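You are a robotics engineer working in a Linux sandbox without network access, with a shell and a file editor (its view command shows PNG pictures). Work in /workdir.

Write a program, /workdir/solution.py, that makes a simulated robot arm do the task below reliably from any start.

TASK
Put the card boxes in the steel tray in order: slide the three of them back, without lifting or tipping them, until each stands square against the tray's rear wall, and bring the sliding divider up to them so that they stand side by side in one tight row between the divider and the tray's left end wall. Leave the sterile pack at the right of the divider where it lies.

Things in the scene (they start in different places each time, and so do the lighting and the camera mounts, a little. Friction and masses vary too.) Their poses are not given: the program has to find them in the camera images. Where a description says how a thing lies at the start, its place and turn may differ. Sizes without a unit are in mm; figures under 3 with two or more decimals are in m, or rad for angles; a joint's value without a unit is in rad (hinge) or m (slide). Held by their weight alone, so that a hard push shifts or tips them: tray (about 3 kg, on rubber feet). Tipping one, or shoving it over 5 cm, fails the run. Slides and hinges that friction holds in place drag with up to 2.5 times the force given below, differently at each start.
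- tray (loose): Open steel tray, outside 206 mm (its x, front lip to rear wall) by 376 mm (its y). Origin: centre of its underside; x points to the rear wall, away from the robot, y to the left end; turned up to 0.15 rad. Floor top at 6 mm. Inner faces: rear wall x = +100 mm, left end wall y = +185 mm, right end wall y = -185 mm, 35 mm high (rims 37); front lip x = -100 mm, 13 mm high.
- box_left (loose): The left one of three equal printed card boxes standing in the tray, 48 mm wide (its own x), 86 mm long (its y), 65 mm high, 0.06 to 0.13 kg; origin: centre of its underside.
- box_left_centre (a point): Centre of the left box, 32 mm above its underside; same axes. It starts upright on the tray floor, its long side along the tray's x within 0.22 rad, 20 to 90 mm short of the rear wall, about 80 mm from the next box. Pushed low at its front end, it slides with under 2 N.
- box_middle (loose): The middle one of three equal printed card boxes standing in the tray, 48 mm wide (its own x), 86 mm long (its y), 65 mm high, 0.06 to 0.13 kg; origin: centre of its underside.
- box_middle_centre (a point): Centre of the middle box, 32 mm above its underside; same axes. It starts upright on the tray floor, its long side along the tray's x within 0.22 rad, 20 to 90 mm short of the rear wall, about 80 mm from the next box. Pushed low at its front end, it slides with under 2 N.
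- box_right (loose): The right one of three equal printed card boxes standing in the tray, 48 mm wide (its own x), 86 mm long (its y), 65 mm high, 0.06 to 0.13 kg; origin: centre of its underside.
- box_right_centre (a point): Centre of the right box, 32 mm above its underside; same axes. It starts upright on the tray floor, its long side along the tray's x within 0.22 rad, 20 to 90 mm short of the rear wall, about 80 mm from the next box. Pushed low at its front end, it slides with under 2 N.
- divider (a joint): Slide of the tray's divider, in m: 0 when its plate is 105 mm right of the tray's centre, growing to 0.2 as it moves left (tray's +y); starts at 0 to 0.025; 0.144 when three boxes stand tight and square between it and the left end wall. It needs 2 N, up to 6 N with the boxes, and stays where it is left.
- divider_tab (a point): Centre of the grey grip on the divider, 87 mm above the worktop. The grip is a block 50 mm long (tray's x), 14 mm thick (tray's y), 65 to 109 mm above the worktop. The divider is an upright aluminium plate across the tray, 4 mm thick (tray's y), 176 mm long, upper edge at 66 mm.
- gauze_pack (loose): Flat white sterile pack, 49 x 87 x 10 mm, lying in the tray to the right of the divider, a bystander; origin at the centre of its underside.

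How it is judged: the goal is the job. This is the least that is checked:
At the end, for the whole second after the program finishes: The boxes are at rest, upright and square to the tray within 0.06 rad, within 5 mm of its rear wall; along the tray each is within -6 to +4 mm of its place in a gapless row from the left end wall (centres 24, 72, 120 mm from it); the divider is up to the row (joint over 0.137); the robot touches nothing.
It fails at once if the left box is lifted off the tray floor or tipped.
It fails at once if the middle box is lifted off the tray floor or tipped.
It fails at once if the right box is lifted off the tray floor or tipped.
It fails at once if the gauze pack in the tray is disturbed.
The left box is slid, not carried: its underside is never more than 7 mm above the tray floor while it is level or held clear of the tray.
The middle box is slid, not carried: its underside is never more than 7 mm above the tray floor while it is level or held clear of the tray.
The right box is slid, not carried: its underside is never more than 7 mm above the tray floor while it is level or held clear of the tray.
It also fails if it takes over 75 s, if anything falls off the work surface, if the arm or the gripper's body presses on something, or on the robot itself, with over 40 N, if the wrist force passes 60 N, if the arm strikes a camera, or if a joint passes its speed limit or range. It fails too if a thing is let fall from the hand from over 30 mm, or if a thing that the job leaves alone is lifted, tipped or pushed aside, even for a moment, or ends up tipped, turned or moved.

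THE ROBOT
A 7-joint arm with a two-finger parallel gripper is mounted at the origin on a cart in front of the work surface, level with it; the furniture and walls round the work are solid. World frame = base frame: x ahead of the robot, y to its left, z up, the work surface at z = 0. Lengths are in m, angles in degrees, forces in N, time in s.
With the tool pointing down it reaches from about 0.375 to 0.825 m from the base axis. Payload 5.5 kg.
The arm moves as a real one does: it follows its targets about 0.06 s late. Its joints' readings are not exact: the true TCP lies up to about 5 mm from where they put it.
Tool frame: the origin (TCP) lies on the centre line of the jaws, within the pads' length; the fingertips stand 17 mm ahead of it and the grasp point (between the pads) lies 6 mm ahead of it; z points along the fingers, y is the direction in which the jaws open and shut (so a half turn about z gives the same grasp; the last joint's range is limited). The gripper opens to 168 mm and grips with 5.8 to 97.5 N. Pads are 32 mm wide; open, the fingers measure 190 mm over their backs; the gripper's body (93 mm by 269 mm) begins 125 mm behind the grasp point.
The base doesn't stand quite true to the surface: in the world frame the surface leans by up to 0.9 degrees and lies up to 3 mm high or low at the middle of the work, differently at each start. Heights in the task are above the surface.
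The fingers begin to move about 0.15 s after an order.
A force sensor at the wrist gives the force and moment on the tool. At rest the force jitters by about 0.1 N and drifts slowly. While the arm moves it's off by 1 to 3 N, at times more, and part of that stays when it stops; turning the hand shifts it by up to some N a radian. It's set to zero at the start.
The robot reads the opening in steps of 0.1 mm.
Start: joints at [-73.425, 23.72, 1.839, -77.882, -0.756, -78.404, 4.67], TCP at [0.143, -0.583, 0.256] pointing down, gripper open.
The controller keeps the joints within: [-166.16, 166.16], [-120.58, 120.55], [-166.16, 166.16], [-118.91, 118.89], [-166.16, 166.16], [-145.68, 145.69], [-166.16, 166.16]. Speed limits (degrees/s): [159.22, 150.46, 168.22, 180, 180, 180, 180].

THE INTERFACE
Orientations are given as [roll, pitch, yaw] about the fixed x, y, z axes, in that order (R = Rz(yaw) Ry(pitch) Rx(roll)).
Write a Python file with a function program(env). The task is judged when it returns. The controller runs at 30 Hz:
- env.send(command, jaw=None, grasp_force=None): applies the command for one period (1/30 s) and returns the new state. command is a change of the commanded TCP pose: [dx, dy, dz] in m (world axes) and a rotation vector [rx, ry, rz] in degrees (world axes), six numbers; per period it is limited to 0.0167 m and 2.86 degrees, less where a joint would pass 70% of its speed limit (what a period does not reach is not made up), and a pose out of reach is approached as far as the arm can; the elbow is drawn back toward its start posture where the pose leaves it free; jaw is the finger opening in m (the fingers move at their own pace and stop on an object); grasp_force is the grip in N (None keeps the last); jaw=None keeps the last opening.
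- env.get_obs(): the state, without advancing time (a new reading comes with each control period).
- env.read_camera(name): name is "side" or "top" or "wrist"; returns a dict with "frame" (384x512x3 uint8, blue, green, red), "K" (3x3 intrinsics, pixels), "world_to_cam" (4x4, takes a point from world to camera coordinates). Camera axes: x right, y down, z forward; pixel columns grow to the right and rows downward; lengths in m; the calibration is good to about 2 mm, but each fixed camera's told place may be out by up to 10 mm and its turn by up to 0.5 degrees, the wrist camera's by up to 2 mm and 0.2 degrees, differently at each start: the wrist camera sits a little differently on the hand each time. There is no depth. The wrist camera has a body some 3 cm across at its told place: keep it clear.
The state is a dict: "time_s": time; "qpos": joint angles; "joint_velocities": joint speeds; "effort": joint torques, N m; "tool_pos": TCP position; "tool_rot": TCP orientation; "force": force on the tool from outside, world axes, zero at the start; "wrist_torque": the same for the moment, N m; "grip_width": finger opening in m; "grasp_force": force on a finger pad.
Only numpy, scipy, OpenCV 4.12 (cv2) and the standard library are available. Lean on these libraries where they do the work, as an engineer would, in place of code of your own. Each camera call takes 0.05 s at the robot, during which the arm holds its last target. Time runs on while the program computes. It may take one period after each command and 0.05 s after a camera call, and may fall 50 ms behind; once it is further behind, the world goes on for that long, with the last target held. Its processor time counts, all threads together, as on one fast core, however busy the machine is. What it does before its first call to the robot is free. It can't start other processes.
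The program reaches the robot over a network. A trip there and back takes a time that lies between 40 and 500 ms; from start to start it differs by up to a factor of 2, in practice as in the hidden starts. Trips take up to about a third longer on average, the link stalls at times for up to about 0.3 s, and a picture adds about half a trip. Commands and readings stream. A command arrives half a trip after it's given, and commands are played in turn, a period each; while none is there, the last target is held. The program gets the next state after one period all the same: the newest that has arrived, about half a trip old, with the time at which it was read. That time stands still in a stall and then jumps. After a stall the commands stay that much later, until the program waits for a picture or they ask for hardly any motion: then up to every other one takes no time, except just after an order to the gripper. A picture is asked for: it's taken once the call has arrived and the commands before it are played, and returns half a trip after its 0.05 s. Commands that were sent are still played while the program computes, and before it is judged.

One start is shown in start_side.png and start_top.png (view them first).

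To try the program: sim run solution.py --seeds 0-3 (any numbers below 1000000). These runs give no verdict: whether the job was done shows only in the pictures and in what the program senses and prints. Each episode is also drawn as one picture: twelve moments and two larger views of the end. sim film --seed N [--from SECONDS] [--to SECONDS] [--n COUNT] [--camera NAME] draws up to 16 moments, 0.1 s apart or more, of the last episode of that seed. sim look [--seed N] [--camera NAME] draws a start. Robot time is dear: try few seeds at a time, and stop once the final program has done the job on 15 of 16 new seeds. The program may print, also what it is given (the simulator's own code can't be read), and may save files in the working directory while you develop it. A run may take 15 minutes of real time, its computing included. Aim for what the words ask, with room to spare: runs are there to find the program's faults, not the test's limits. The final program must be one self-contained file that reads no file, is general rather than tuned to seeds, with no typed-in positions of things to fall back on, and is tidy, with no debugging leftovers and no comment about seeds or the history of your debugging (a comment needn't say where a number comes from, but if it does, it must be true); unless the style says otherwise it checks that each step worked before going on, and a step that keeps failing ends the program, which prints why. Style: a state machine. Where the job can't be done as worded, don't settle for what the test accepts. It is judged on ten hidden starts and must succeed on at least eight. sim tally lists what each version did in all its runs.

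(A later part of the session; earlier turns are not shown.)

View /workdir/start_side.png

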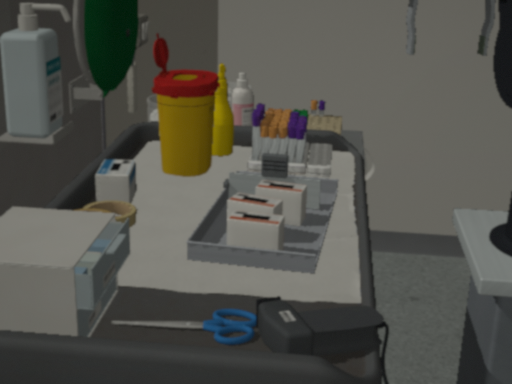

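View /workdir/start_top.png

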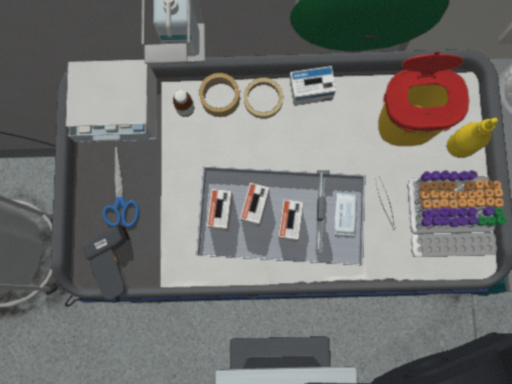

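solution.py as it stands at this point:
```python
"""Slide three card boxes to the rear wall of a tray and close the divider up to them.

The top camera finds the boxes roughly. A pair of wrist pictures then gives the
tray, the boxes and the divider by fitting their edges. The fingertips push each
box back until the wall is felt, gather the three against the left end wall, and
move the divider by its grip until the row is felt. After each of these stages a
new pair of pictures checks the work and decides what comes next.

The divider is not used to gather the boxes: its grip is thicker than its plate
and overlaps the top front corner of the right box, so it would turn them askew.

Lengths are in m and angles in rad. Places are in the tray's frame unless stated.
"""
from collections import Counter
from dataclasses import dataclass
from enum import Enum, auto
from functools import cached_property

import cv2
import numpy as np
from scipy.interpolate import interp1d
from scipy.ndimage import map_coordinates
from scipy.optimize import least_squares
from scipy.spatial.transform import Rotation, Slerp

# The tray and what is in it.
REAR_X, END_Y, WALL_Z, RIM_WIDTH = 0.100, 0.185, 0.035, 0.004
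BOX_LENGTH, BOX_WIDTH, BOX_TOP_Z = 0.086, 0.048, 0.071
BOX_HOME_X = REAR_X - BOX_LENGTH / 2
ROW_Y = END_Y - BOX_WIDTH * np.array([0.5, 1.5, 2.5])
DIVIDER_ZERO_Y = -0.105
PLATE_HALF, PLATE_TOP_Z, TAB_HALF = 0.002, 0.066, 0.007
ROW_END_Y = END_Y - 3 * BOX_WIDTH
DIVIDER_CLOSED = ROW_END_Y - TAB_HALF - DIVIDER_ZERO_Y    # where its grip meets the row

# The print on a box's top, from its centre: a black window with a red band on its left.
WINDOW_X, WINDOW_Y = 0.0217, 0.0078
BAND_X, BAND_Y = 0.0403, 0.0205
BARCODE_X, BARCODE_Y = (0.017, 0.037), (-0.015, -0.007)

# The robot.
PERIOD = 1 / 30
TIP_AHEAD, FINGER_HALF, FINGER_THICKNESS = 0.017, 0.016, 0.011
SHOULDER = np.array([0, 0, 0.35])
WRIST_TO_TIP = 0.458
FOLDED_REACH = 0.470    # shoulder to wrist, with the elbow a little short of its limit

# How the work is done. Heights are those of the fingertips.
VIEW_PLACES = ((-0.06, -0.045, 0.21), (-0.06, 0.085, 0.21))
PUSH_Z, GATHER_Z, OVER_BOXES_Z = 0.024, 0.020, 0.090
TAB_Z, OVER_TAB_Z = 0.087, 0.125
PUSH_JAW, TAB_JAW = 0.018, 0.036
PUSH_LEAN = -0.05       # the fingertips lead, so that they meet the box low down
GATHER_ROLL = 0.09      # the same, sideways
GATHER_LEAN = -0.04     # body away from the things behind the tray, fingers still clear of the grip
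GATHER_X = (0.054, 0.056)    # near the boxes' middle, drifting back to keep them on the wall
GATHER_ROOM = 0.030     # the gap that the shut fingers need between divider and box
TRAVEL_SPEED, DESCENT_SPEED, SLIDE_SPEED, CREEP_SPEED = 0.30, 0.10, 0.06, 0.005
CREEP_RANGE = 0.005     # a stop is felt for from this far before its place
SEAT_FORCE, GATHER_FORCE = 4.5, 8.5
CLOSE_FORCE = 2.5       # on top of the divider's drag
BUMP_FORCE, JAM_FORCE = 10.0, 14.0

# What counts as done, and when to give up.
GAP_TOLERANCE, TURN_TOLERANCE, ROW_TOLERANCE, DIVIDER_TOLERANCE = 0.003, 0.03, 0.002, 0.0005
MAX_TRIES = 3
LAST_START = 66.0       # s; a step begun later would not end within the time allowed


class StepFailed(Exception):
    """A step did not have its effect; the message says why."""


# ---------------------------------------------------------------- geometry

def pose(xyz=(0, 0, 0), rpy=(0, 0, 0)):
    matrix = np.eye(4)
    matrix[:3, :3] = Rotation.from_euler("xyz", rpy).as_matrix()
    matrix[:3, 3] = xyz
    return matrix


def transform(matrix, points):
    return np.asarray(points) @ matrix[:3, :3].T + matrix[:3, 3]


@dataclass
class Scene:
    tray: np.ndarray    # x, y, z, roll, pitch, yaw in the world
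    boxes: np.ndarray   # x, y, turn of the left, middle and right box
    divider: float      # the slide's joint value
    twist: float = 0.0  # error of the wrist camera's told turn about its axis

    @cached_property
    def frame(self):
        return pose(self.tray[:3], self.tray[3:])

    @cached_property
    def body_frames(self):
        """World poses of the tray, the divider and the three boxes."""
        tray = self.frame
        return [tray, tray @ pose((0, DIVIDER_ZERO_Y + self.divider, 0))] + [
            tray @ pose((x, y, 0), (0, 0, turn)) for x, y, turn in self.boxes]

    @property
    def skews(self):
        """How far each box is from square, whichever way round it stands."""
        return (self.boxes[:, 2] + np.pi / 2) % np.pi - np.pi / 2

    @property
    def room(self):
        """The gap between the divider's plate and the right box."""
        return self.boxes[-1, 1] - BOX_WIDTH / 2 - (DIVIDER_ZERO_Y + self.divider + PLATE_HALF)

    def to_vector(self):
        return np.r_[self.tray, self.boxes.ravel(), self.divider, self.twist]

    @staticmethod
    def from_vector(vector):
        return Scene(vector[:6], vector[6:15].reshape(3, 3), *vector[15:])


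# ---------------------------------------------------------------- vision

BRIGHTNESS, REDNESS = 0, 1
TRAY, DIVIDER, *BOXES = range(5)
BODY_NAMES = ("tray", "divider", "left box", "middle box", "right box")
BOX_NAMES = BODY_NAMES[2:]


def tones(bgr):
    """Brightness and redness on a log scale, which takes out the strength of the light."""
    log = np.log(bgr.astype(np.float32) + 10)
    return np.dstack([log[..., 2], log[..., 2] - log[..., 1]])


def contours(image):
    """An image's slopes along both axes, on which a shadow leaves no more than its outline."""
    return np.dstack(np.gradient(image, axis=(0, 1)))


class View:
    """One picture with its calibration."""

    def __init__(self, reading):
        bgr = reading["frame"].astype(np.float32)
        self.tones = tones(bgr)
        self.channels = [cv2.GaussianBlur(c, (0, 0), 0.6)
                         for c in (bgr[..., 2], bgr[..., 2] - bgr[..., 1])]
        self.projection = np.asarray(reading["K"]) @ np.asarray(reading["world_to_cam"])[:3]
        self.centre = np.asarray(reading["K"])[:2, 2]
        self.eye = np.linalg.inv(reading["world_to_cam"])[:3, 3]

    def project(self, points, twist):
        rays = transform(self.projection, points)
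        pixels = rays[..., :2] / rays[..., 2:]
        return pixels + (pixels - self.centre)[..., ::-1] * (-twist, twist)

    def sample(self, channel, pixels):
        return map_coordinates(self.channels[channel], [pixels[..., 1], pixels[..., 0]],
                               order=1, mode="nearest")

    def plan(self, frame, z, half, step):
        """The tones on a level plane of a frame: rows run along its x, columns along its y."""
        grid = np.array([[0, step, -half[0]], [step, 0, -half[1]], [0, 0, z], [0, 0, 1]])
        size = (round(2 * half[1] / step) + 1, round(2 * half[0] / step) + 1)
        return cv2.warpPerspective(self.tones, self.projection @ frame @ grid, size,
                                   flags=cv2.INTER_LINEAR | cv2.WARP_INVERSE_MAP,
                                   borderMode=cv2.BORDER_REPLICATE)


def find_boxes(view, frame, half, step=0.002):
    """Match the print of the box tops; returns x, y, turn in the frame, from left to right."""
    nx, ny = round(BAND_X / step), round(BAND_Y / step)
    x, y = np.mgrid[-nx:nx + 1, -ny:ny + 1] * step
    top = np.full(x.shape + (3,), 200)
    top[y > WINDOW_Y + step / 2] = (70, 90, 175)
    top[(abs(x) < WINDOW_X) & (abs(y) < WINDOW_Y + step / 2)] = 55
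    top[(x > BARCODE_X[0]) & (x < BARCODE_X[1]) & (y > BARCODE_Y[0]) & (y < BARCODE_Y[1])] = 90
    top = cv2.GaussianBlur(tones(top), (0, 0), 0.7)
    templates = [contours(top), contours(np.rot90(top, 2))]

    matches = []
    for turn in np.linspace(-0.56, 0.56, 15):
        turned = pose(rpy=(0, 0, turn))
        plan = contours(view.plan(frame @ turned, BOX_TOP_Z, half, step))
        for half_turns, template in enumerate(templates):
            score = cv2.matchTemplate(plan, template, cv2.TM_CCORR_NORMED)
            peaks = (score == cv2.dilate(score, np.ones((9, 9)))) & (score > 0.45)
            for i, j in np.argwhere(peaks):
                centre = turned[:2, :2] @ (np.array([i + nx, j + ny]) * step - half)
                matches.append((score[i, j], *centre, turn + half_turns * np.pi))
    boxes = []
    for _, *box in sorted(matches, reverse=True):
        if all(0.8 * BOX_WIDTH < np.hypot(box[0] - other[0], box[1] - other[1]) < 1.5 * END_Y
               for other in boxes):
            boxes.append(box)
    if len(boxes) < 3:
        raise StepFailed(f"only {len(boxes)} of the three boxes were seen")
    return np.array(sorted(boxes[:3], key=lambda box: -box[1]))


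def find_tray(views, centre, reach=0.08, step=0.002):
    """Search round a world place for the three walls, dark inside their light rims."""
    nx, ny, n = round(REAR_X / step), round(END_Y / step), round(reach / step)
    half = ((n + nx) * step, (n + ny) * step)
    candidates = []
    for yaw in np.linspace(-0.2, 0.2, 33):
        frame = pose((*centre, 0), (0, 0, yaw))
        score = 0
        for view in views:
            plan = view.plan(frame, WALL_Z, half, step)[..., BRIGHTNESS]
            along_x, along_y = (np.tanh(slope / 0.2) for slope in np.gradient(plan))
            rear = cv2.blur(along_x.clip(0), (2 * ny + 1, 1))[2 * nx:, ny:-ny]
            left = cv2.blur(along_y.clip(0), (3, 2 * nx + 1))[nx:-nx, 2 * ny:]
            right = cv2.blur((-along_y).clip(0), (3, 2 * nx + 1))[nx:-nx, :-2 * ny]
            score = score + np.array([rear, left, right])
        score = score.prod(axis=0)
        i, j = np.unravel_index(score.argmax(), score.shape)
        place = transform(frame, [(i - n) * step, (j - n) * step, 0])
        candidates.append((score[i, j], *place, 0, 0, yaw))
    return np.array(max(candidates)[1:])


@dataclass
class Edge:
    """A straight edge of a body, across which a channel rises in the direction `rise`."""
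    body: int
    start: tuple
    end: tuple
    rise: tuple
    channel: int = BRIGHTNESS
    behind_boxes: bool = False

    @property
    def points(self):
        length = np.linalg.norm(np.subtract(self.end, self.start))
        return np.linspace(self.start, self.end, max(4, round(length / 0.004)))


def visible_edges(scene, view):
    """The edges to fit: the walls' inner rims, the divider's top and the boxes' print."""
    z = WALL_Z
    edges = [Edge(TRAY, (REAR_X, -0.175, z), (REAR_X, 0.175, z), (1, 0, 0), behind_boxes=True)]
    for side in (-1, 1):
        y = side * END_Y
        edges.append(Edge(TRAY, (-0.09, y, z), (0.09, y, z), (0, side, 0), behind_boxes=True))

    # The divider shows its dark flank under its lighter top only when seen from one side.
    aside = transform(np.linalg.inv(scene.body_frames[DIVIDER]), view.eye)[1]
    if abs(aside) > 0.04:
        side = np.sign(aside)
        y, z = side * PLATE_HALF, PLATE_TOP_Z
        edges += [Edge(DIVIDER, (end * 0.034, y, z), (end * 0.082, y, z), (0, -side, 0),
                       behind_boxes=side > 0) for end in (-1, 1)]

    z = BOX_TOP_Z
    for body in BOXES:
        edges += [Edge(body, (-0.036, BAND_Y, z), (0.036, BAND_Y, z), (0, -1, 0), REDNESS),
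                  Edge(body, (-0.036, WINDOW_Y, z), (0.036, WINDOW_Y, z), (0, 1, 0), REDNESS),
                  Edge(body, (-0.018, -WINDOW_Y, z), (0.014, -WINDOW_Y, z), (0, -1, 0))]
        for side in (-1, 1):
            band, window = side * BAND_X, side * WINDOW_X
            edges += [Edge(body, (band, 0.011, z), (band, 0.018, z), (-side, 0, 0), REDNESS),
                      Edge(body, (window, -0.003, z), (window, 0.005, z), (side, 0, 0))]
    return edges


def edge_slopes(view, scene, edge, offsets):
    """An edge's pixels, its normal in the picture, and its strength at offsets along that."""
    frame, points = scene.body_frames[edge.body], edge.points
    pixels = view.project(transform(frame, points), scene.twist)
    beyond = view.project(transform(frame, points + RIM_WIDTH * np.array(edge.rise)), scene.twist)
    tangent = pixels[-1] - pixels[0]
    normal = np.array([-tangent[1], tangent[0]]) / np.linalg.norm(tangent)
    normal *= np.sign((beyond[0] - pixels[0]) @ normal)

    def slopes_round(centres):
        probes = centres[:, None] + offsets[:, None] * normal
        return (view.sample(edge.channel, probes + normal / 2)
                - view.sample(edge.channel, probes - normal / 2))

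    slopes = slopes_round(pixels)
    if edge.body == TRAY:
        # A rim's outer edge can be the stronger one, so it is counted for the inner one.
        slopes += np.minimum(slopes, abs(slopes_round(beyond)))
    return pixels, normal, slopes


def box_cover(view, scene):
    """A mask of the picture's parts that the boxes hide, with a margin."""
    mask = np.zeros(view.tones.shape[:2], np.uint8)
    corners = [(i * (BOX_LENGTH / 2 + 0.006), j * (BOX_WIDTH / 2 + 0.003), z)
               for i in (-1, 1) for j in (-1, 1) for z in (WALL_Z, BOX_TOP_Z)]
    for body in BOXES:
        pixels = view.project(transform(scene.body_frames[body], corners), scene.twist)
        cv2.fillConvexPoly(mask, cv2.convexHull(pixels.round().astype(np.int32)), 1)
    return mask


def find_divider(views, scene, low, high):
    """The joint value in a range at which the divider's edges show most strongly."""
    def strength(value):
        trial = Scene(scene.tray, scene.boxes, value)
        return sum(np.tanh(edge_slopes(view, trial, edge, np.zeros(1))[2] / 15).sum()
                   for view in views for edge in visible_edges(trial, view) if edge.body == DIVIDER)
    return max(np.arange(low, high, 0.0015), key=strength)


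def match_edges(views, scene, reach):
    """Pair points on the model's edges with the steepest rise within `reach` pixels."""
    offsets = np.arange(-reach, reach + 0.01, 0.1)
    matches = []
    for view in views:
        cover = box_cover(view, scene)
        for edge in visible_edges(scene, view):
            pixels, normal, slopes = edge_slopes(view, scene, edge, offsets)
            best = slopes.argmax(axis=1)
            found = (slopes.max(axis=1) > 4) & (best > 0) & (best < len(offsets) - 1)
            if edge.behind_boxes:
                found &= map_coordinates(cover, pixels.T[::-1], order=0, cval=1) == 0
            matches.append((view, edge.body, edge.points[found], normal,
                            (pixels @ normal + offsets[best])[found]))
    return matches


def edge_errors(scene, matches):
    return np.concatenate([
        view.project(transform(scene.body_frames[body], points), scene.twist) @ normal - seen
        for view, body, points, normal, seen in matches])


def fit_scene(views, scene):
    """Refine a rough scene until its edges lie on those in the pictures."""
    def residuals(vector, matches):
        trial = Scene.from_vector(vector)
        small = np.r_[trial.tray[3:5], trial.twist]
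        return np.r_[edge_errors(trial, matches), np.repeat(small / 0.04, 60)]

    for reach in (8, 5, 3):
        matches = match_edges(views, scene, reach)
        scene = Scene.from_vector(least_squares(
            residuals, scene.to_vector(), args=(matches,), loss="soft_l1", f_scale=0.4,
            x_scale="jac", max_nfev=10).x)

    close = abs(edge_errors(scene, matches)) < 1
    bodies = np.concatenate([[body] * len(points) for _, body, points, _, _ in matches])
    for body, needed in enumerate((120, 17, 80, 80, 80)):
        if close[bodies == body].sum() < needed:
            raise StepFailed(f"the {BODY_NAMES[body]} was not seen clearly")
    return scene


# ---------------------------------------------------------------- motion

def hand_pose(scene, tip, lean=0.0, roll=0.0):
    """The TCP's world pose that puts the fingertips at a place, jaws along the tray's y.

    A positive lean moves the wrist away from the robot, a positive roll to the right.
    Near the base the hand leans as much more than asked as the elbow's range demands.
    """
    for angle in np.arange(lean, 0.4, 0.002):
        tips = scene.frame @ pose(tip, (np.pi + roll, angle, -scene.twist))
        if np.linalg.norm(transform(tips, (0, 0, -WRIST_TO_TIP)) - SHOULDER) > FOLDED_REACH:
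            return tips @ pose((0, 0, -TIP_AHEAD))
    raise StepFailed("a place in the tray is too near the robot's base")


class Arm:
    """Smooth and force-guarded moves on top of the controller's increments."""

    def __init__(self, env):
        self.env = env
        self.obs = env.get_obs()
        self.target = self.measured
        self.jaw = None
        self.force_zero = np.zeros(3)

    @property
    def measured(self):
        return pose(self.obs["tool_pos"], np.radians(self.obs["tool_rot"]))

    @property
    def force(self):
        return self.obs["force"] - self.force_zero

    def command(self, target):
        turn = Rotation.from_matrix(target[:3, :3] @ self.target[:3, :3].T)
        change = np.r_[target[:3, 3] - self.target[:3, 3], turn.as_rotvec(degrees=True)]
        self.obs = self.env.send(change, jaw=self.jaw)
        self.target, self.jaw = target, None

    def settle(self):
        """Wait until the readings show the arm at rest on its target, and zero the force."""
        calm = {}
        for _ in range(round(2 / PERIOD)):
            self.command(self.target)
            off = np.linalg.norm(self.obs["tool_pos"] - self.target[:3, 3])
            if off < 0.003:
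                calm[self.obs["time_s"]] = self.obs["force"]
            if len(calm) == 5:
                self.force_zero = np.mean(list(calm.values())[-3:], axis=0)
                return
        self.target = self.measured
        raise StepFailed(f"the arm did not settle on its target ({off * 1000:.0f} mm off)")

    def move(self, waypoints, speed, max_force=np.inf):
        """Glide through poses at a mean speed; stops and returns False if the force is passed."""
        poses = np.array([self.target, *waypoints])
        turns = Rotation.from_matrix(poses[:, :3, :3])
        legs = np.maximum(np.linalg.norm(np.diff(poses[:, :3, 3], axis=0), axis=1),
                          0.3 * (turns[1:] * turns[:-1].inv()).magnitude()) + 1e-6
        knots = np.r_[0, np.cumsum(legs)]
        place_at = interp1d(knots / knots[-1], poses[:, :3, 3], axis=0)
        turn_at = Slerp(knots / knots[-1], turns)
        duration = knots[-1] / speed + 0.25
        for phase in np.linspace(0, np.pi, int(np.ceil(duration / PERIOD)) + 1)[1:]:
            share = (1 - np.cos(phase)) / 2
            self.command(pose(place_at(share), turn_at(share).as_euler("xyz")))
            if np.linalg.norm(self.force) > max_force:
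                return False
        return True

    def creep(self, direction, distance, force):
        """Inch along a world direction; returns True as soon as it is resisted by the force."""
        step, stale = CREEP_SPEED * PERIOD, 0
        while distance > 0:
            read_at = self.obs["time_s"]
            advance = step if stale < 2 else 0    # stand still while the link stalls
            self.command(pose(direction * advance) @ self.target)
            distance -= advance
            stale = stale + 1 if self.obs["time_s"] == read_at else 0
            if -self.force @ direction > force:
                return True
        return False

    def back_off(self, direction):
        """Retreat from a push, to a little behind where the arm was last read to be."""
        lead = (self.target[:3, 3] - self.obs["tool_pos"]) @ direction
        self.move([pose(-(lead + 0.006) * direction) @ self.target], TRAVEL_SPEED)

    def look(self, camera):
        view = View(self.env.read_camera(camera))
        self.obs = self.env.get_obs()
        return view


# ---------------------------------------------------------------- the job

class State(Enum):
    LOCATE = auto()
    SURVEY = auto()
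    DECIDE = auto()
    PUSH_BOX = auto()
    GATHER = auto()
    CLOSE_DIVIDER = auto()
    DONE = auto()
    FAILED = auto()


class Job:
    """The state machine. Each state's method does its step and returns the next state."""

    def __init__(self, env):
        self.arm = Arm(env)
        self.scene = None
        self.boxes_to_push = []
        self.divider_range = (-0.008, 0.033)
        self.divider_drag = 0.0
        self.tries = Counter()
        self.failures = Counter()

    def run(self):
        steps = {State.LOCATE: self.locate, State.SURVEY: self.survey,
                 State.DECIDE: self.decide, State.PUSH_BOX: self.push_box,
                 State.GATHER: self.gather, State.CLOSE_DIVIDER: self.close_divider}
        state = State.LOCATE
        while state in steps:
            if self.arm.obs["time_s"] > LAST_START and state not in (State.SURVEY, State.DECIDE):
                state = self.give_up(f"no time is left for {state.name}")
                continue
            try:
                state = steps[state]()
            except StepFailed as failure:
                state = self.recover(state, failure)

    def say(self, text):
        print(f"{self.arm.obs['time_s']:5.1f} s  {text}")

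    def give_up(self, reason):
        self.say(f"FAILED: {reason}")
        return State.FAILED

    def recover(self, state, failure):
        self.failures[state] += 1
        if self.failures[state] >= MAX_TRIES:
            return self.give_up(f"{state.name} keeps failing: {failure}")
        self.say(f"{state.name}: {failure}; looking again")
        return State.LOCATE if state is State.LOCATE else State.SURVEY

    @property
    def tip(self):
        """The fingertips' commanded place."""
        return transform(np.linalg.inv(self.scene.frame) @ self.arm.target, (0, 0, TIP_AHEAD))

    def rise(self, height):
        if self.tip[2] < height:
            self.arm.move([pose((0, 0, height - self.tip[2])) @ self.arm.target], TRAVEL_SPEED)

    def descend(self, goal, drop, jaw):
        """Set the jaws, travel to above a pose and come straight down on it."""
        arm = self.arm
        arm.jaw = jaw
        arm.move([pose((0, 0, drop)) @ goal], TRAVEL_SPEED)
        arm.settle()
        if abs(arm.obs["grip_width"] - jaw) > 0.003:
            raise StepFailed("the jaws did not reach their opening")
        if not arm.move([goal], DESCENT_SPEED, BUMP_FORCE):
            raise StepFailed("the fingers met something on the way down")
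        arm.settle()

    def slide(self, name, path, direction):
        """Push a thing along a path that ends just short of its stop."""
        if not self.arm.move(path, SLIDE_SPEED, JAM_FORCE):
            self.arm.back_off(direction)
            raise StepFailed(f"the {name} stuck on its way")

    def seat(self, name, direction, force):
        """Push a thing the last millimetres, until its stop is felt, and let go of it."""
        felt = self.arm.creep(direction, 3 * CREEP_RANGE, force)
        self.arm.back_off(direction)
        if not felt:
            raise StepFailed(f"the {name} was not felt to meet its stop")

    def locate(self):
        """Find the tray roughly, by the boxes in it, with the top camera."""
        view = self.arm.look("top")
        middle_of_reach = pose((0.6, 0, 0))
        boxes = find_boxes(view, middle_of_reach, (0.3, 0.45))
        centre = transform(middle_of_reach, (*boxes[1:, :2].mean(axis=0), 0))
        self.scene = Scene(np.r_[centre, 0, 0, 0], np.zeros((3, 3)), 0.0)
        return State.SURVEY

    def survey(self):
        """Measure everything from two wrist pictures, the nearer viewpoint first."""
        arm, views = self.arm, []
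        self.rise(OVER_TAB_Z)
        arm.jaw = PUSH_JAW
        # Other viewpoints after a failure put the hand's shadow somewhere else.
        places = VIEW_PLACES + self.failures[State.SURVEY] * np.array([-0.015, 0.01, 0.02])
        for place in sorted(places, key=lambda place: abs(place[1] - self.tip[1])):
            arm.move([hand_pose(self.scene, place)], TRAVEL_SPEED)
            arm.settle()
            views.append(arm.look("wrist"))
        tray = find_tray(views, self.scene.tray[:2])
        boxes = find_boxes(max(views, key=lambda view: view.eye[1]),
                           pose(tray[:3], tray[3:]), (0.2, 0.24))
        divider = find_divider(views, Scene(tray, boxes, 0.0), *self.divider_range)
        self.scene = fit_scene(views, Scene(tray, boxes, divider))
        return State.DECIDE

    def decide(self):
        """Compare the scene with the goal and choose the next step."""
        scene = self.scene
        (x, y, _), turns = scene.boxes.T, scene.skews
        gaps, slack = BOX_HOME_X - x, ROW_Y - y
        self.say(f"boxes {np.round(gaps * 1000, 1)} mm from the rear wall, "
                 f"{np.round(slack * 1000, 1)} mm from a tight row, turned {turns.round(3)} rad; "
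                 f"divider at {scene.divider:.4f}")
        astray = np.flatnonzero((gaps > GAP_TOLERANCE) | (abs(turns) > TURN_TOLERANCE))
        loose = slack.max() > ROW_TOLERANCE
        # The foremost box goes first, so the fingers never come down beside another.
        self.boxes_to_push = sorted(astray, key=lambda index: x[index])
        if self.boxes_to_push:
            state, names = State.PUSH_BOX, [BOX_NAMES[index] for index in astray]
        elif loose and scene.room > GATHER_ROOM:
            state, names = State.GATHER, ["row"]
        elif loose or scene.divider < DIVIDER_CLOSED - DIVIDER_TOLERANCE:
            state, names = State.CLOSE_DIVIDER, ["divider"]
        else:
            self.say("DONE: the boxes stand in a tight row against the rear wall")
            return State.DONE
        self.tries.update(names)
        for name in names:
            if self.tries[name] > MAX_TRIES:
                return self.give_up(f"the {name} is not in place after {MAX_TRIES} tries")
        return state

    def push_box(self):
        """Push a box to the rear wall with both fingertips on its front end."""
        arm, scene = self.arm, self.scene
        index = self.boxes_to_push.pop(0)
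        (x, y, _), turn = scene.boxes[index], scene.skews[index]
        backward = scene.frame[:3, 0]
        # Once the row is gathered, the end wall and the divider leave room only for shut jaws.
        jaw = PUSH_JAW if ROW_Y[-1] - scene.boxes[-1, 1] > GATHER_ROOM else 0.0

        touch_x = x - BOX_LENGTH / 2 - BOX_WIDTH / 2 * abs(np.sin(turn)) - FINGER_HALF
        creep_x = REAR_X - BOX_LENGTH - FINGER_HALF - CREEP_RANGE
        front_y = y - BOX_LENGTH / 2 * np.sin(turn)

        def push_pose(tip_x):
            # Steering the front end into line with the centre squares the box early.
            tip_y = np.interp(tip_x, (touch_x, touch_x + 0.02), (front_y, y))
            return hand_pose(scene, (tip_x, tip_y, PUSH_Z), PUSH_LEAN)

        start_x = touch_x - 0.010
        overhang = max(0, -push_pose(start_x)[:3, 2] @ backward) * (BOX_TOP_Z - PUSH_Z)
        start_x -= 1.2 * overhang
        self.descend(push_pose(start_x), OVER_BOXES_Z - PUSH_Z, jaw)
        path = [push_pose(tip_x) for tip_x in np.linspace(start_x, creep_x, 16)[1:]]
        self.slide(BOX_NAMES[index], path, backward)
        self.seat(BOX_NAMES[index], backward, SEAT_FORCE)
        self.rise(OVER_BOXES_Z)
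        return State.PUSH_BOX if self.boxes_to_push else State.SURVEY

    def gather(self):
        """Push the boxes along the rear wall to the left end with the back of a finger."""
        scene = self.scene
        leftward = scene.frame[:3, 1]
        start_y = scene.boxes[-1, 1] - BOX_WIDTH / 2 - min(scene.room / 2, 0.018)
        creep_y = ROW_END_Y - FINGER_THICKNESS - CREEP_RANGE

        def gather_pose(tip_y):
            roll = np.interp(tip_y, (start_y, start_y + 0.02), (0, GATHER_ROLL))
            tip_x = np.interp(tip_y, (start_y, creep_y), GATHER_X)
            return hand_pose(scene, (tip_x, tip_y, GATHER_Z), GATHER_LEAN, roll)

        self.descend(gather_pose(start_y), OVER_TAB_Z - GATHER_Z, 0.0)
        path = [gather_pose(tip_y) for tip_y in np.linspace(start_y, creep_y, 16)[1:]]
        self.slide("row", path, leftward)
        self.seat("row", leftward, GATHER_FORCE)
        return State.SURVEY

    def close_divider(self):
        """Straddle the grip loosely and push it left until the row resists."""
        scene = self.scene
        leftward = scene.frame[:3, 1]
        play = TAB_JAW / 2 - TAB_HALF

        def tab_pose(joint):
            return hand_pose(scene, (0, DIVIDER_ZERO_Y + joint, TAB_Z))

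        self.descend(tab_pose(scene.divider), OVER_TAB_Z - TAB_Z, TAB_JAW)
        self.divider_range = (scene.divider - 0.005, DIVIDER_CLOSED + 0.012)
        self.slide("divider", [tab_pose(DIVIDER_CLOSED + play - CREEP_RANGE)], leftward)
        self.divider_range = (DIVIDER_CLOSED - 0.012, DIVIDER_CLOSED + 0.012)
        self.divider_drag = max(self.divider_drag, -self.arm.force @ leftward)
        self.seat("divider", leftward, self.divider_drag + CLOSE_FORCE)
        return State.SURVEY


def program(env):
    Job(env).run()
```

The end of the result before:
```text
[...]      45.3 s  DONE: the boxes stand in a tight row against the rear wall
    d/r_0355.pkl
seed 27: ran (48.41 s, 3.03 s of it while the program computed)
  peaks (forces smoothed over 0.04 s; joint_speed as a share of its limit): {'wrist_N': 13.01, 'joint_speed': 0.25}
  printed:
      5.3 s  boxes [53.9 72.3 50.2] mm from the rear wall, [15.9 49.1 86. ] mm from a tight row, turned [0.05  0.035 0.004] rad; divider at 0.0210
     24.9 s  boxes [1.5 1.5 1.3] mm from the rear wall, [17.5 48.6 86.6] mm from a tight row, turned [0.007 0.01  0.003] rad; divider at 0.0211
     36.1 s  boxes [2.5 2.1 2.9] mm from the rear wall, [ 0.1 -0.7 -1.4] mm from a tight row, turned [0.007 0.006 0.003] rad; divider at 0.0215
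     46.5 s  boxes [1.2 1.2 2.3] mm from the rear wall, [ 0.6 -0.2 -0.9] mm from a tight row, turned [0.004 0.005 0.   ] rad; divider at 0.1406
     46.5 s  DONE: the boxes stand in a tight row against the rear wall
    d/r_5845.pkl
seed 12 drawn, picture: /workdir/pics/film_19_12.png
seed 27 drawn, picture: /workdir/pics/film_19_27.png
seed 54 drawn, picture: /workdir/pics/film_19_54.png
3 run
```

```bash
cd /workdir; python3 - <<'E'
s=open('solution.py').read()
def rep(a,b):
    global s
    assert a in s,a
    s=s.replace(a,b)
rep("LAST_START = 66.0 ","LAST_START = 62.0 ")
rep("a step begun later would not end within","a step begun later might not end within")
rep("MAX_TRIES = 3\n","REPUSHED_EASE = 1.35    # widens the first two for a box that has been pushed home twice\nMAX_TRIES = 3\n")
rep("""        astray = np.flatnonzero((gaps > GAP_TOLERANCE) | (abs(turns) > TURN_TOLERANCE))
""","""        ease = np.array([REPUSHED_EASE if self.tries[name] > 1 else 1 for name in BOX_NAMES])
        astray = np.flatnonzero((gaps > ease * GAP_TOLERANCE)
                                | (abs(turns) > ease * TURN_TOLERANCE))
""")
rep("""        self.failures[state] += 1
""","""        \"\"\"Lift the hand clear and look again, unless the step has failed too often.\"\"\"
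        if self.scene is not None:
            self.rise(OVER_TAB_Z)
        self.failures[state] += 1
""")
rep("a black window with a red band on its left.","a black window, a red band on its +y side\n# and a bar code. A box may stand either way round.")
open('solution.py','w').write(s)
E
cat solution.py; awk 'length>100' solution.py
```

```text
"""Slide three card boxes to the rear wall of a tray and close the divider up to them.

The top camera finds the boxes roughly. A pair of wrist pictures then gives the
tray, the boxes and the divider by fitting their edges. The fingertips push each
box back until the wall is felt, gather the three against the left end wall, and
move the divider by its grip until the row is felt. After each of these stages a
new pair of pictures checks the work and decides what comes next.

The divider is not used to gather the boxes: its grip is thicker than its plate
and overlaps the top front corner of the right box, so it would turn them askew.

Lengths are in m and angles in rad. Places are in the tray's frame unless stated.
"""
from collections import Counter
from dataclasses import dataclass
from enum import Enum, auto
from functools import cached_property

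import cv2
import numpy as np
from scipy.interpolate import interp1d
from scipy.ndimage import map_coordinates
from scipy.optimize import least_squares
from scipy.spatial.transform import Rotation, Slerp

# The tray and what is in it.
REAR_X, END_Y, WALL_Z, RIM_WIDTH = 0.100, 0.185, 0.035, 0.004
BOX_LENGTH, BOX_WIDTH, BOX_TOP_Z = 0.086, 0.048, 0.071
BOX_HOME_X = REAR_X - BOX_LENGTH / 2
ROW_Y = END_Y - BOX_WIDTH * np.array([0.5, 1.5, 2.5])
DIVIDER_ZERO_Y = -0.105
PLATE_HALF, PLATE_TOP_Z, TAB_HALF = 0.002, 0.066, 0.007
ROW_END_Y = END_Y - 3 * BOX_WIDTH
DIVIDER_CLOSED = ROW_END_Y - TAB_HALF - DIVIDER_ZERO_Y    # where its grip meets the row

# The print on a box's top, from its centre: a black window, a red band on its +y side
# and a bar code. A box may stand either way round.
WINDOW_X, WINDOW_Y = 0.0217, 0.0078
BAND_X, BAND_Y = 0.0403, 0.0205
BARCODE_X, BARCODE_Y = (0.017, 0.037), (-0.015, -0.007)

# The robot.
PERIOD = 1 / 30
TIP_AHEAD, FINGER_HALF, FINGER_THICKNESS = 0.017, 0.016, 0.011
SHOULDER = np.array([0, 0, 0.35])
WRIST_TO_TIP = 0.458
FOLDED_REACH = 0.470    # shoulder to wrist, with the elbow a little short of its limit

# How the work is done. Heights are those of the fingertips.
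VIEW_PLACES = ((-0.06, -0.045, 0.21), (-0.06, 0.085, 0.21))
PUSH_Z, GATHER_Z, OVER_BOXES_Z = 0.024, 0.020, 0.090
TAB_Z, OVER_TAB_Z = 0.087, 0.125
PUSH_JAW, TAB_JAW = 0.018, 0.036
PUSH_LEAN = -0.05       # the fingertips lead, so that they meet the box low down
GATHER_ROLL = 0.09      # the same, sideways
GATHER_LEAN = -0.04     # body away from the things behind the tray, fingers still clear of the grip
GATHER_X = (0.054, 0.056)    # near the boxes' middle, drifting back to keep them on the wall
GATHER_ROOM = 0.030     # the gap that the shut fingers need between divider and box
TRAVEL_SPEED, DESCENT_SPEED, SLIDE_SPEED, CREEP_SPEED = 0.30, 0.10, 0.06, 0.005
CREEP_RANGE = 0.005     # a stop is felt for from this far before its place
SEAT_FORCE, GATHER_FORCE = 4.5, 8.5
CLOSE_FORCE = 2.5       # on top of the divider's drag
BUMP_FORCE, JAM_FORCE = 10.0, 14.0

# What counts as done, and when to give up.
GAP_TOLERANCE, TURN_TOLERANCE, ROW_TOLERANCE, DIVIDER_TOLERANCE = 0.003, 0.03, 0.002, 0.0005
REPUSHED_EASE = 1.35    # widens the first two for a box that has been pushed home twice
MAX_TRIES = 3
LAST_START = 62.0       # s; a step begun later might not end within the time allowed


class StepFailed(Exception):
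    """A step did not have its effect; the message says why."""


# ---------------------------------------------------------------- geometry

def pose(xyz=(0, 0, 0), rpy=(0, 0, 0)):
    matrix = np.eye(4)
    matrix[:3, :3] = Rotation.from_euler("xyz", rpy).as_matrix()
    matrix[:3, 3] = xyz
    return matrix


def transform(matrix, points):
    return np.asarray(points) @ matrix[:3, :3].T + matrix[:3, 3]


@dataclass
class Scene:
    tray: np.ndarray    # x, y, z, roll, pitch, yaw in the world
    boxes: np.ndarray   # x, y, turn of the left, middle and right box
    divider: float      # the slide's joint value
    twist: float = 0.0  # error of the wrist camera's told turn about its axis

    @cached_property
    def frame(self):
        return pose(self.tray[:3], self.tray[3:])

    @cached_property
    def body_frames(self):
        """World poses of the tray, the divider and the three boxes."""
        tray = self.frame
        return [tray, tray @ pose((0, DIVIDER_ZERO_Y + self.divider, 0))] + [
            tray @ pose((x, y, 0), (0, 0, turn)) for x, y, turn in self.boxes]

    @property
    def skews(self):
        """How far each box is from square, whichever way round it stands."""
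        return (self.boxes[:, 2] + np.pi / 2) % np.pi - np.pi / 2

    @property
    def room(self):
        """The gap between the divider's plate and the right box."""
        return self.boxes[-1, 1] - BOX_WIDTH / 2 - (DIVIDER_ZERO_Y + self.divider + PLATE_HALF)

    def to_vector(self):
        return np.r_[self.tray, self.boxes.ravel(), self.divider, self.twist]

    @staticmethod
    def from_vector(vector):
        return Scene(vector[:6], vector[6:15].reshape(3, 3), *vector[15:])


# ---------------------------------------------------------------- vision

BRIGHTNESS, REDNESS = 0, 1
TRAY, DIVIDER, *BOXES = range(5)
BODY_NAMES = ("tray", "divider", "left box", "middle box", "right box")
BOX_NAMES = BODY_NAMES[2:]


def tones(bgr):
    """Brightness and redness on a log scale, which takes out the strength of the light."""
    log = np.log(bgr.astype(np.float32) + 10)
    return np.dstack([log[..., 2], log[..., 2] - log[..., 1]])


def contours(image):
    """An image's slopes along both axes, on which a shadow leaves no more than its outline."""
    return np.dstack(np.gradient(image, axis=(0, 1)))


class View:
    """One picture with its calibration."""

    def __init__(self, reading):
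        bgr = reading["frame"].astype(np.float32)
        self.tones = tones(bgr)
        self.channels = [cv2.GaussianBlur(c, (0, 0), 0.6)
                         for c in (bgr[..., 2], bgr[..., 2] - bgr[..., 1])]
        self.projection = np.asarray(reading["K"]) @ np.asarray(reading["world_to_cam"])[:3]
        self.centre = np.asarray(reading["K"])[:2, 2]
        self.eye = np.linalg.inv(reading["world_to_cam"])[:3, 3]

    def project(self, points, twist):
        rays = transform(self.projection, points)
        pixels = rays[..., :2] / rays[..., 2:]
        return pixels + (pixels - self.centre)[..., ::-1] * (-twist, twist)

    def sample(self, channel, pixels):
        return map_coordinates(self.channels[channel], [pixels[..., 1], pixels[..., 0]],
                               order=1, mode="nearest")

    def plan(self, frame, z, half, step):
        """The tones on a level plane of a frame: rows run along its x, columns along its y."""
        grid = np.array([[0, step, -half[0]], [step, 0, -half[1]], [0, 0, z], [0, 0, 1]])
        size = (round(2 * half[1] / step) + 1, round(2 * half[0] / step) + 1)
        return cv2.warpPerspective(self.tones, self.projection @ frame @ grid, size,
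                                   flags=cv2.INTER_LINEAR | cv2.WARP_INVERSE_MAP,
                                   borderMode=cv2.BORDER_REPLICATE)


def find_boxes(view, frame, half, step=0.002):
    """Match the print of the box tops; returns x, y, turn in the frame, from left to right."""
    nx, ny = round(BAND_X / step), round(BAND_Y / step)
    x, y = np.mgrid[-nx:nx + 1, -ny:ny + 1] * step
    top = np.full(x.shape + (3,), 200)
    top[y > WINDOW_Y + step / 2] = (70, 90, 175)
    top[(abs(x) < WINDOW_X) & (abs(y) < WINDOW_Y + step / 2)] = 55
    top[(x > BARCODE_X[0]) & (x < BARCODE_X[1]) & (y > BARCODE_Y[0]) & (y < BARCODE_Y[1])] = 90
    top = cv2.GaussianBlur(tones(top), (0, 0), 0.7)
    templates = [contours(top), contours(np.rot90(top, 2))]

    matches = []
    for turn in np.linspace(-0.56, 0.56, 15):
        turned = pose(rpy=(0, 0, turn))
        plan = contours(view.plan(frame @ turned, BOX_TOP_Z, half, step))
        for half_turns, template in enumerate(templates):
            score = cv2.matchTemplate(plan, template, cv2.TM_CCORR_NORMED)
            peaks = (score == cv2.dilate(score, np.ones((9, 9)))) & (score > 0.45)
            for i, j in np.argwhere(peaks):
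                centre = turned[:2, :2] @ (np.array([i + nx, j + ny]) * step - half)
                matches.append((score[i, j], *centre, turn + half_turns * np.pi))
    boxes = []
    for _, *box in sorted(matches, reverse=True):
        if all(0.8 * BOX_WIDTH < np.hypot(box[0] - other[0], box[1] - other[1]) < 1.5 * END_Y
               for other in boxes):
            boxes.append(box)
    if len(boxes) < 3:
        raise StepFailed(f"only {len(boxes)} of the three boxes were seen")
    return np.array(sorted(boxes[:3], key=lambda box: -box[1]))


def find_tray(views, centre, reach=0.08, step=0.002):
    """Search round a world place for the three walls, dark inside their light rims."""
    nx, ny, n = round(REAR_X / step), round(END_Y / step), round(reach / step)
    half = ((n + nx) * step, (n + ny) * step)
    candidates = []
    for yaw in np.linspace(-0.2, 0.2, 33):
        frame = pose((*centre, 0), (0, 0, yaw))
        score = 0
        for view in views:
            plan = view.plan(frame, WALL_Z, half, step)[..., BRIGHTNESS]
            along_x, along_y = (np.tanh(slope / 0.2) for slope in np.gradient(plan))
            rear = cv2.blur(along_x.clip(0), (2 * ny + 1, 1))[2 * nx:, ny:-ny]
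            left = cv2.blur(along_y.clip(0), (3, 2 * nx + 1))[nx:-nx, 2 * ny:]
            right = cv2.blur((-along_y).clip(0), (3, 2 * nx + 1))[nx:-nx, :-2 * ny]
            score = score + np.array([rear, left, right])
        score = score.prod(axis=0)
        i, j = np.unravel_index(score.argmax(), score.shape)
        place = transform(frame, [(i - n) * step, (j - n) * step, 0])
        candidates.append((score[i, j], *place, 0, 0, yaw))
    return np.array(max(candidates)[1:])


@dataclass
class Edge:
    """A straight edge of a body, across which a channel rises in the direction `rise`."""
    body: int
    start: tuple
    end: tuple
    rise: tuple
    channel: int = BRIGHTNESS
    behind_boxes: bool = False

    @property
    def points(self):
        length = np.linalg.norm(np.subtract(self.end, self.start))
        return np.linspace(self.start, self.end, max(4, round(length / 0.004)))


def visible_edges(scene, view):
    """The edges to fit: the walls' inner rims, the divider's top and the boxes' print."""
    z = WALL_Z
    edges = [Edge(TRAY, (REAR_X, -0.175, z), (REAR_X, 0.175, z), (1, 0, 0), behind_boxes=True)]
    for side in (-1, 1):
        y = side * END_Y
        edges.append(Edge(TRAY, (-0.09, y, z), (0.09, y, z), (0, side, 0), behind_boxes=True))

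    # The divider shows its dark flank under its lighter top only when seen from one side.
    aside = transform(np.linalg.inv(scene.body_frames[DIVIDER]), view.eye)[1]
    if abs(aside) > 0.04:
        side = np.sign(aside)
        y, z = side * PLATE_HALF, PLATE_TOP_Z
        edges += [Edge(DIVIDER, (end * 0.034, y, z), (end * 0.082, y, z), (0, -side, 0),
                       behind_boxes=side > 0) for end in (-1, 1)]

    z = BOX_TOP_Z
    for body in BOXES:
        edges += [Edge(body, (-0.036, BAND_Y, z), (0.036, BAND_Y, z), (0, -1, 0), REDNESS),
                  Edge(body, (-0.036, WINDOW_Y, z), (0.036, WINDOW_Y, z), (0, 1, 0), REDNESS),
                  Edge(body, (-0.018, -WINDOW_Y, z), (0.014, -WINDOW_Y, z), (0, -1, 0))]
        for side in (-1, 1):
            band, window = side * BAND_X, side * WINDOW_X
            edges += [Edge(body, (band, 0.011, z), (band, 0.018, z), (-side, 0, 0), REDNESS),
                      Edge(body, (window, -0.003, z), (window, 0.005, z), (side, 0, 0))]
    return edges


def edge_slopes(view, scene, edge, offsets):
    """An edge's pixels, its normal in the picture, and its strength at offsets along that."""
    frame, points = scene.body_frames[edge.body], edge.points
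    pixels = view.project(transform(frame, points), scene.twist)
    beyond = view.project(transform(frame, points + RIM_WIDTH * np.array(edge.rise)), scene.twist)
    tangent = pixels[-1] - pixels[0]
    normal = np.array([-tangent[1], tangent[0]]) / np.linalg.norm(tangent)
    normal *= np.sign((beyond[0] - pixels[0]) @ normal)

    def slopes_round(centres):
        probes = centres[:, None] + offsets[:, None] * normal
        return (view.sample(edge.channel, probes + normal / 2)
                - view.sample(edge.channel, probes - normal / 2))

    slopes = slopes_round(pixels)
    if edge.body == TRAY:
        # A rim's outer edge can be the stronger one, so it is counted for the inner one.
        slopes += np.minimum(slopes, abs(slopes_round(beyond)))
    return pixels, normal, slopes


def box_cover(view, scene):
    """A mask of the picture's parts that the boxes hide, with a margin."""
    mask = np.zeros(view.tones.shape[:2], np.uint8)
    corners = [(i * (BOX_LENGTH / 2 + 0.006), j * (BOX_WIDTH / 2 + 0.003), z)
               for i in (-1, 1) for j in (-1, 1) for z in (WALL_Z, BOX_TOP_Z)]
    for body in BOXES:
        pixels = view.project(transform(scene.body_frames[body], corners), scene.twist)
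        cv2.fillConvexPoly(mask, cv2.convexHull(pixels.round().astype(np.int32)), 1)
    return mask


def find_divider(views, scene, low, high):
    """The joint value in a range at which the divider's edges show most strongly."""
    def strength(value):
        trial = Scene(scene.tray, scene.boxes, value)
        return sum(np.tanh(edge_slopes(view, trial, edge, np.zeros(1))[2] / 15).sum()
                   for view in views for edge in visible_edges(trial, view) if edge.body == DIVIDER)
    return max(np.arange(low, high, 0.0015), key=strength)


def match_edges(views, scene, reach):
    """Pair points on the model's edges with the steepest rise within `reach` pixels."""
    offsets = np.arange(-reach, reach + 0.01, 0.1)
    matches = []
    for view in views:
        cover = box_cover(view, scene)
        for edge in visible_edges(scene, view):
            pixels, normal, slopes = edge_slopes(view, scene, edge, offsets)
            best = slopes.argmax(axis=1)
            found = (slopes.max(axis=1) > 4) & (best > 0) & (best < len(offsets) - 1)
            if edge.behind_boxes:
                found &= map_coordinates(cover, pixels.T[::-1], order=0, cval=1) == 0
            matches.append((view, edge.body, edge.points[found], normal,
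                            (pixels @ normal + offsets[best])[found]))
    return matches


def edge_errors(scene, matches):
    return np.concatenate([
        view.project(transform(scene.body_frames[body], points), scene.twist) @ normal - seen
        for view, body, points, normal, seen in matches])


def fit_scene(views, scene):
    """Refine a rough scene until its edges lie on those in the pictures."""
    def residuals(vector, matches):
        trial = Scene.from_vector(vector)
        small = np.r_[trial.tray[3:5], trial.twist]
        return np.r_[edge_errors(trial, matches), np.repeat(small / 0.04, 60)]

    for reach in (8, 5, 3):
        matches = match_edges(views, scene, reach)
        scene = Scene.from_vector(least_squares(
            residuals, scene.to_vector(), args=(matches,), loss="soft_l1", f_scale=0.4,
            x_scale="jac", max_nfev=10).x)

    close = abs(edge_errors(scene, matches)) < 1
    bodies = np.concatenate([[body] * len(points) for _, body, points, _, _ in matches])
    for body, needed in enumerate((120, 17, 80, 80, 80)):
        if close[bodies == body].sum() < needed:
            raise StepFailed(f"the {BODY_NAMES[body]} was not seen clearly")
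    return scene


# ---------------------------------------------------------------- motion

def hand_pose(scene, tip, lean=0.0, roll=0.0):
    """The TCP's world pose that puts the fingertips at a place, jaws along the tray's y.

    A positive lean moves the wrist away from the robot, a positive roll to the right.
    Near the base the hand leans as much more than asked as the elbow's range demands.
    """
    for angle in np.arange(lean, 0.4, 0.002):
        tips = scene.frame @ pose(tip, (np.pi + roll, angle, -scene.twist))
        if np.linalg.norm(transform(tips, (0, 0, -WRIST_TO_TIP)) - SHOULDER) > FOLDED_REACH:
            return tips @ pose((0, 0, -TIP_AHEAD))
    raise StepFailed("a place in the tray is too near the robot's base")


class Arm:
    """Smooth and force-guarded moves on top of the controller's increments."""

    def __init__(self, env):
        self.env = env
        self.obs = env.get_obs()
        self.target = self.measured
        self.jaw = None
        self.force_zero = np.zeros(3)

    @property
    def measured(self):
        return pose(self.obs["tool_pos"], np.radians(self.obs["tool_rot"]))

    @property
    def force(self):
        return self.obs["force"] - self.force_zero

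    def command(self, target):
        turn = Rotation.from_matrix(target[:3, :3] @ self.target[:3, :3].T)
        change = np.r_[target[:3, 3] - self.target[:3, 3], turn.as_rotvec(degrees=True)]
        self.obs = self.env.send(change, jaw=self.jaw)
        self.target, self.jaw = target, None

    def settle(self):
        """Wait until the readings show the arm at rest on its target, and zero the force."""
        calm = {}
        for _ in range(round(2 / PERIOD)):
            self.command(self.target)
            off = np.linalg.norm(self.obs["tool_pos"] - self.target[:3, 3])
            if off < 0.003:
                calm[self.obs["time_s"]] = self.obs["force"]
            if len(calm) == 5:
                self.force_zero = np.mean(list(calm.values())[-3:], axis=0)
                return
        self.target = self.measured
        raise StepFailed(f"the arm did not settle on its target ({off * 1000:.0f} mm off)")

    def move(self, waypoints, speed, max_force=np.inf):
        """Glide through poses at a mean speed; stops and returns False if the force is passed."""
        poses = np.array([self.target, *waypoints])
        turns = Rotation.from_matrix(poses[:, :3, :3])
        legs = np.maximum(np.linalg.norm(np.diff(poses[:, :3, 3], axis=0), axis=1),
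                          0.3 * (turns[1:] * turns[:-1].inv()).magnitude()) + 1e-6
        knots = np.r_[0, np.cumsum(legs)]
        place_at = interp1d(knots / knots[-1], poses[:, :3, 3], axis=0)
        turn_at = Slerp(knots / knots[-1], turns)
        duration = knots[-1] / speed + 0.25
        for phase in np.linspace(0, np.pi, int(np.ceil(duration / PERIOD)) + 1)[1:]:
            share = (1 - np.cos(phase)) / 2
            self.command(pose(place_at(share), turn_at(share).as_euler("xyz")))
            if np.linalg.norm(self.force) > max_force:
                return False
        return True

    def creep(self, direction, distance, force):
        """Inch along a world direction; returns True as soon as it is resisted by the force."""
        step, stale = CREEP_SPEED * PERIOD, 0
        while distance > 0:
            read_at = self.obs["time_s"]
            advance = step if stale < 2 else 0    # stand still while the link stalls
            self.command(pose(direction * advance) @ self.target)
            distance -= advance
            stale = stale + 1 if self.obs["time_s"] == read_at else 0
            if -self.force @ direction > force:
                return True
        return False

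    def back_off(self, direction):
        """Retreat from a push, to a little behind where the arm was last read to be."""
        lead = (self.target[:3, 3] - self.obs["tool_pos"]) @ direction
        self.move([pose(-(lead + 0.006) * direction) @ self.target], TRAVEL_SPEED)

    def look(self, camera):
        view = View(self.env.read_camera(camera))
        self.obs = self.env.get_obs()
        return view


# ---------------------------------------------------------------- the job

class State(Enum):
    LOCATE = auto()
    SURVEY = auto()
    DECIDE = auto()
    PUSH_BOX = auto()
    GATHER = auto()
    CLOSE_DIVIDER = auto()
    DONE = auto()
    FAILED = auto()


class Job:
    """The state machine. Each state's method does its step and returns the next state."""

    def __init__(self, env):
        self.arm = Arm(env)
        self.scene = None
        self.boxes_to_push = []
        self.divider_range = (-0.008, 0.033)
        self.divider_drag = 0.0
        self.tries = Counter()
        self.failures = Counter()

    def run(self):
        steps = {State.LOCATE: self.locate, State.SURVEY: self.survey,
                 State.DECIDE: self.decide, State.PUSH_BOX: self.push_box,
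                 State.GATHER: self.gather, State.CLOSE_DIVIDER: self.close_divider}
        state = State.LOCATE
        while state in steps:
            if self.arm.obs["time_s"] > LAST_START and state not in (State.SURVEY, State.DECIDE):
                state = self.give_up(f"no time is left for {state.name}")
                continue
            try:
                state = steps[state]()
            except StepFailed as failure:
                state = self.recover(state, failure)

    def say(self, text):
        print(f"{self.arm.obs['time_s']:5.1f} s  {text}")

    def give_up(self, reason):
        self.say(f"FAILED: {reason}")
        return State.FAILED

    def recover(self, state, failure):
        """Lift the hand clear and look again, unless the step has failed too often."""
        if self.scene is not None:
            self.rise(OVER_TAB_Z)
        self.failures[state] += 1
        if self.failures[state] >= MAX_TRIES:
            return self.give_up(f"{state.name} keeps failing: {failure}")
        self.say(f"{state.name}: {failure}; looking again")
        return State.LOCATE if state is State.LOCATE else State.SURVEY

    @property
    def tip(self):
        """The fingertips' commanded place."""
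        return transform(np.linalg.inv(self.scene.frame) @ self.arm.target, (0, 0, TIP_AHEAD))

    def rise(self, height):
        if self.tip[2] < height:
            self.arm.move([pose((0, 0, height - self.tip[2])) @ self.arm.target], TRAVEL_SPEED)

    def descend(self, goal, drop, jaw):
        """Set the jaws, travel to above a pose and come straight down on it."""
        arm = self.arm
        arm.jaw = jaw
        arm.move([pose((0, 0, drop)) @ goal], TRAVEL_SPEED)
        arm.settle()
        if abs(arm.obs["grip_width"] - jaw) > 0.003:
            raise StepFailed("the jaws did not reach their opening")
        if not arm.move([goal], DESCENT_SPEED, BUMP_FORCE):
            raise StepFailed("the fingers met something on the way down")
        arm.settle()

    def slide(self, name, path, direction):
        """Push a thing along a path that ends just short of its stop."""
        if not self.arm.move(path, SLIDE_SPEED, JAM_FORCE):
            self.arm.back_off(direction)
            raise StepFailed(f"the {name} stuck on its way")

    def seat(self, name, direction, force):
        """Push a thing the last millimetres, until its stop is felt, and let go of it."""
        felt = self.arm.creep(direction, 3 * CREEP_RANGE, force)
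        self.arm.back_off(direction)
        if not felt:
            raise StepFailed(f"the {name} was not felt to meet its stop")

    def locate(self):
        """Find the tray roughly, by the boxes in it, with the top camera."""
        view = self.arm.look("top")
        middle_of_reach = pose((0.6, 0, 0))
        boxes = find_boxes(view, middle_of_reach, (0.3, 0.45))
        centre = transform(middle_of_reach, (*boxes[1:, :2].mean(axis=0), 0))
        self.scene = Scene(np.r_[centre, 0, 0, 0], np.zeros((3, 3)), 0.0)
        return State.SURVEY

    def survey(self):
        """Measure everything from two wrist pictures, the nearer viewpoint first."""
        arm, views = self.arm, []
        self.rise(OVER_TAB_Z)
        arm.jaw = PUSH_JAW
        # Other viewpoints after a failure put the hand's shadow somewhere else.
        places = VIEW_PLACES + self.failures[State.SURVEY] * np.array([-0.015, 0.01, 0.02])
        for place in sorted(places, key=lambda place: abs(place[1] - self.tip[1])):
            arm.move([hand_pose(self.scene, place)], TRAVEL_SPEED)
            arm.settle()
            views.append(arm.look("wrist"))
        tray = find_tray(views, self.scene.tray[:2])
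        boxes = find_boxes(max(views, key=lambda view: view.eye[1]),
                           pose(tray[:3], tray[3:]), (0.2, 0.24))
        divider = find_divider(views, Scene(tray, boxes, 0.0), *self.divider_range)
        self.scene = fit_scene(views, Scene(tray, boxes, divider))
        return State.DECIDE

    def decide(self):
        """Compare the scene with the goal and choose the next step."""
        scene = self.scene
        (x, y, _), turns = scene.boxes.T, scene.skews
        gaps, slack = BOX_HOME_X - x, ROW_Y - y
        self.say(f"boxes {np.round(gaps * 1000, 1)} mm from the rear wall, "
                 f"{np.round(slack * 1000, 1)} mm from a tight row, turned {turns.round(3)} rad; "
                 f"divider at {scene.divider:.4f}")
        ease = np.array([REPUSHED_EASE if self.tries[name] > 1 else 1 for name in BOX_NAMES])
        astray = np.flatnonzero((gaps > ease * GAP_TOLERANCE)
                                | (abs(turns) > ease * TURN_TOLERANCE))
        loose = slack.max() > ROW_TOLERANCE
        # The foremost box goes first, so the fingers never come down beside another.
        self.boxes_to_push = sorted(astray, key=lambda index: x[index])
        if self.boxes_to_push:
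            state, names = State.PUSH_BOX, [BOX_NAMES[index] for index in astray]
        elif loose and scene.room > GATHER_ROOM:
            state, names = State.GATHER, ["row"]
        elif loose or scene.divider < DIVIDER_CLOSED - DIVIDER_TOLERANCE:
            state, names = State.CLOSE_DIVIDER, ["divider"]
        else:
            self.say("DONE: the boxes stand in a tight row against the rear wall")
            return State.DONE
        self.tries.update(names)
        for name in names:
            if self.tries[name] > MAX_TRIES:
                return self.give_up(f"the {name} is not in place after {MAX_TRIES} tries")
        return state

    def push_box(self):
        """Push a box to the rear wall with both fingertips on its front end."""
        arm, scene = self.arm, self.scene
        index = self.boxes_to_push.pop(0)
        (x, y, _), turn = scene.boxes[index], scene.skews[index]
        backward = scene.frame[:3, 0]
        # Once the row is gathered, the end wall and the divider leave room only for shut jaws.
        jaw = PUSH_JAW if ROW_Y[-1] - scene.boxes[-1, 1] > GATHER_ROOM else 0.0

        touch_x = x - BOX_LENGTH / 2 - BOX_WIDTH / 2 * abs(np.sin(turn)) - FINGER_HALF
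        creep_x = REAR_X - BOX_LENGTH - FINGER_HALF - CREEP_RANGE
        front_y = y - BOX_LENGTH / 2 * np.sin(turn)

        def push_pose(tip_x):
            # Steering the front end into line with the centre squares the box early.
            tip_y = np.interp(tip_x, (touch_x, touch_x + 0.02), (front_y, y))
            return hand_pose(scene, (tip_x, tip_y, PUSH_Z), PUSH_LEAN)

        start_x = touch_x - 0.010
        overhang = max(0, -push_pose(start_x)[:3, 2] @ backward) * (BOX_TOP_Z - PUSH_Z)
        start_x -= 1.2 * overhang
        self.descend(push_pose(start_x), OVER_BOXES_Z - PUSH_Z, jaw)
        path = [push_pose(tip_x) for tip_x in np.linspace(start_x, creep_x, 16)[1:]]
        self.slide(BOX_NAMES[index], path, backward)
        self.seat(BOX_NAMES[index], backward, SEAT_FORCE)
        self.rise(OVER_BOXES_Z)
        return State.PUSH_BOX if self.boxes_to_push else State.SURVEY

    def gather(self):
        """Push the boxes along the rear wall to the left end with the back of a finger."""
        scene = self.scene
        leftward = scene.frame[:3, 1]
        start_y = scene.boxes[-1, 1] - BOX_WIDTH / 2 - min(scene.room / 2, 0.018)
        creep_y = ROW_END_Y - FINGER_THICKNESS - CREEP_RANGE

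        def gather_pose(tip_y):
            roll = np.interp(tip_y, (start_y, start_y + 0.02), (0, GATHER_ROLL))
            tip_x = np.interp(tip_y, (start_y, creep_y), GATHER_X)
            return hand_pose(scene, (tip_x, tip_y, GATHER_Z), GATHER_LEAN, roll)

        self.descend(gather_pose(start_y), OVER_TAB_Z - GATHER_Z, 0.0)
        path = [gather_pose(tip_y) for tip_y in np.linspace(start_y, creep_y, 16)[1:]]
        self.slide("row", path, leftward)
        self.seat("row", leftward, GATHER_FORCE)
        return State.SURVEY

    def close_divider(self):
        """Straddle the grip loosely and push it left until the row resists."""
        scene = self.scene
        leftward = scene.frame[:3, 1]
        play = TAB_JAW / 2 - TAB_HALF

        def tab_pose(joint):
            return hand_pose(scene, (0, DIVIDER_ZERO_Y + joint, TAB_Z))

        self.descend(tab_pose(scene.divider), OVER_TAB_Z - TAB_Z, TAB_JAW)
        self.divider_range = (scene.divider - 0.005, DIVIDER_CLOSED + 0.012)
        self.slide("divider", [tab_pose(DIVIDER_CLOSED + play - CREEP_RANGE)], leftward)
        self.divider_range = (DIVIDER_CLOSED - 0.012, DIVIDER_CLOSED + 0.012)
        self.divider_drag = max(self.divider_drag, -self.arm.force @ leftward)
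        self.seat("divider", leftward, self.divider_drag + CLOSE_FORCE)
        return State.SURVEY


def program(env):
    Job(env).run()
```

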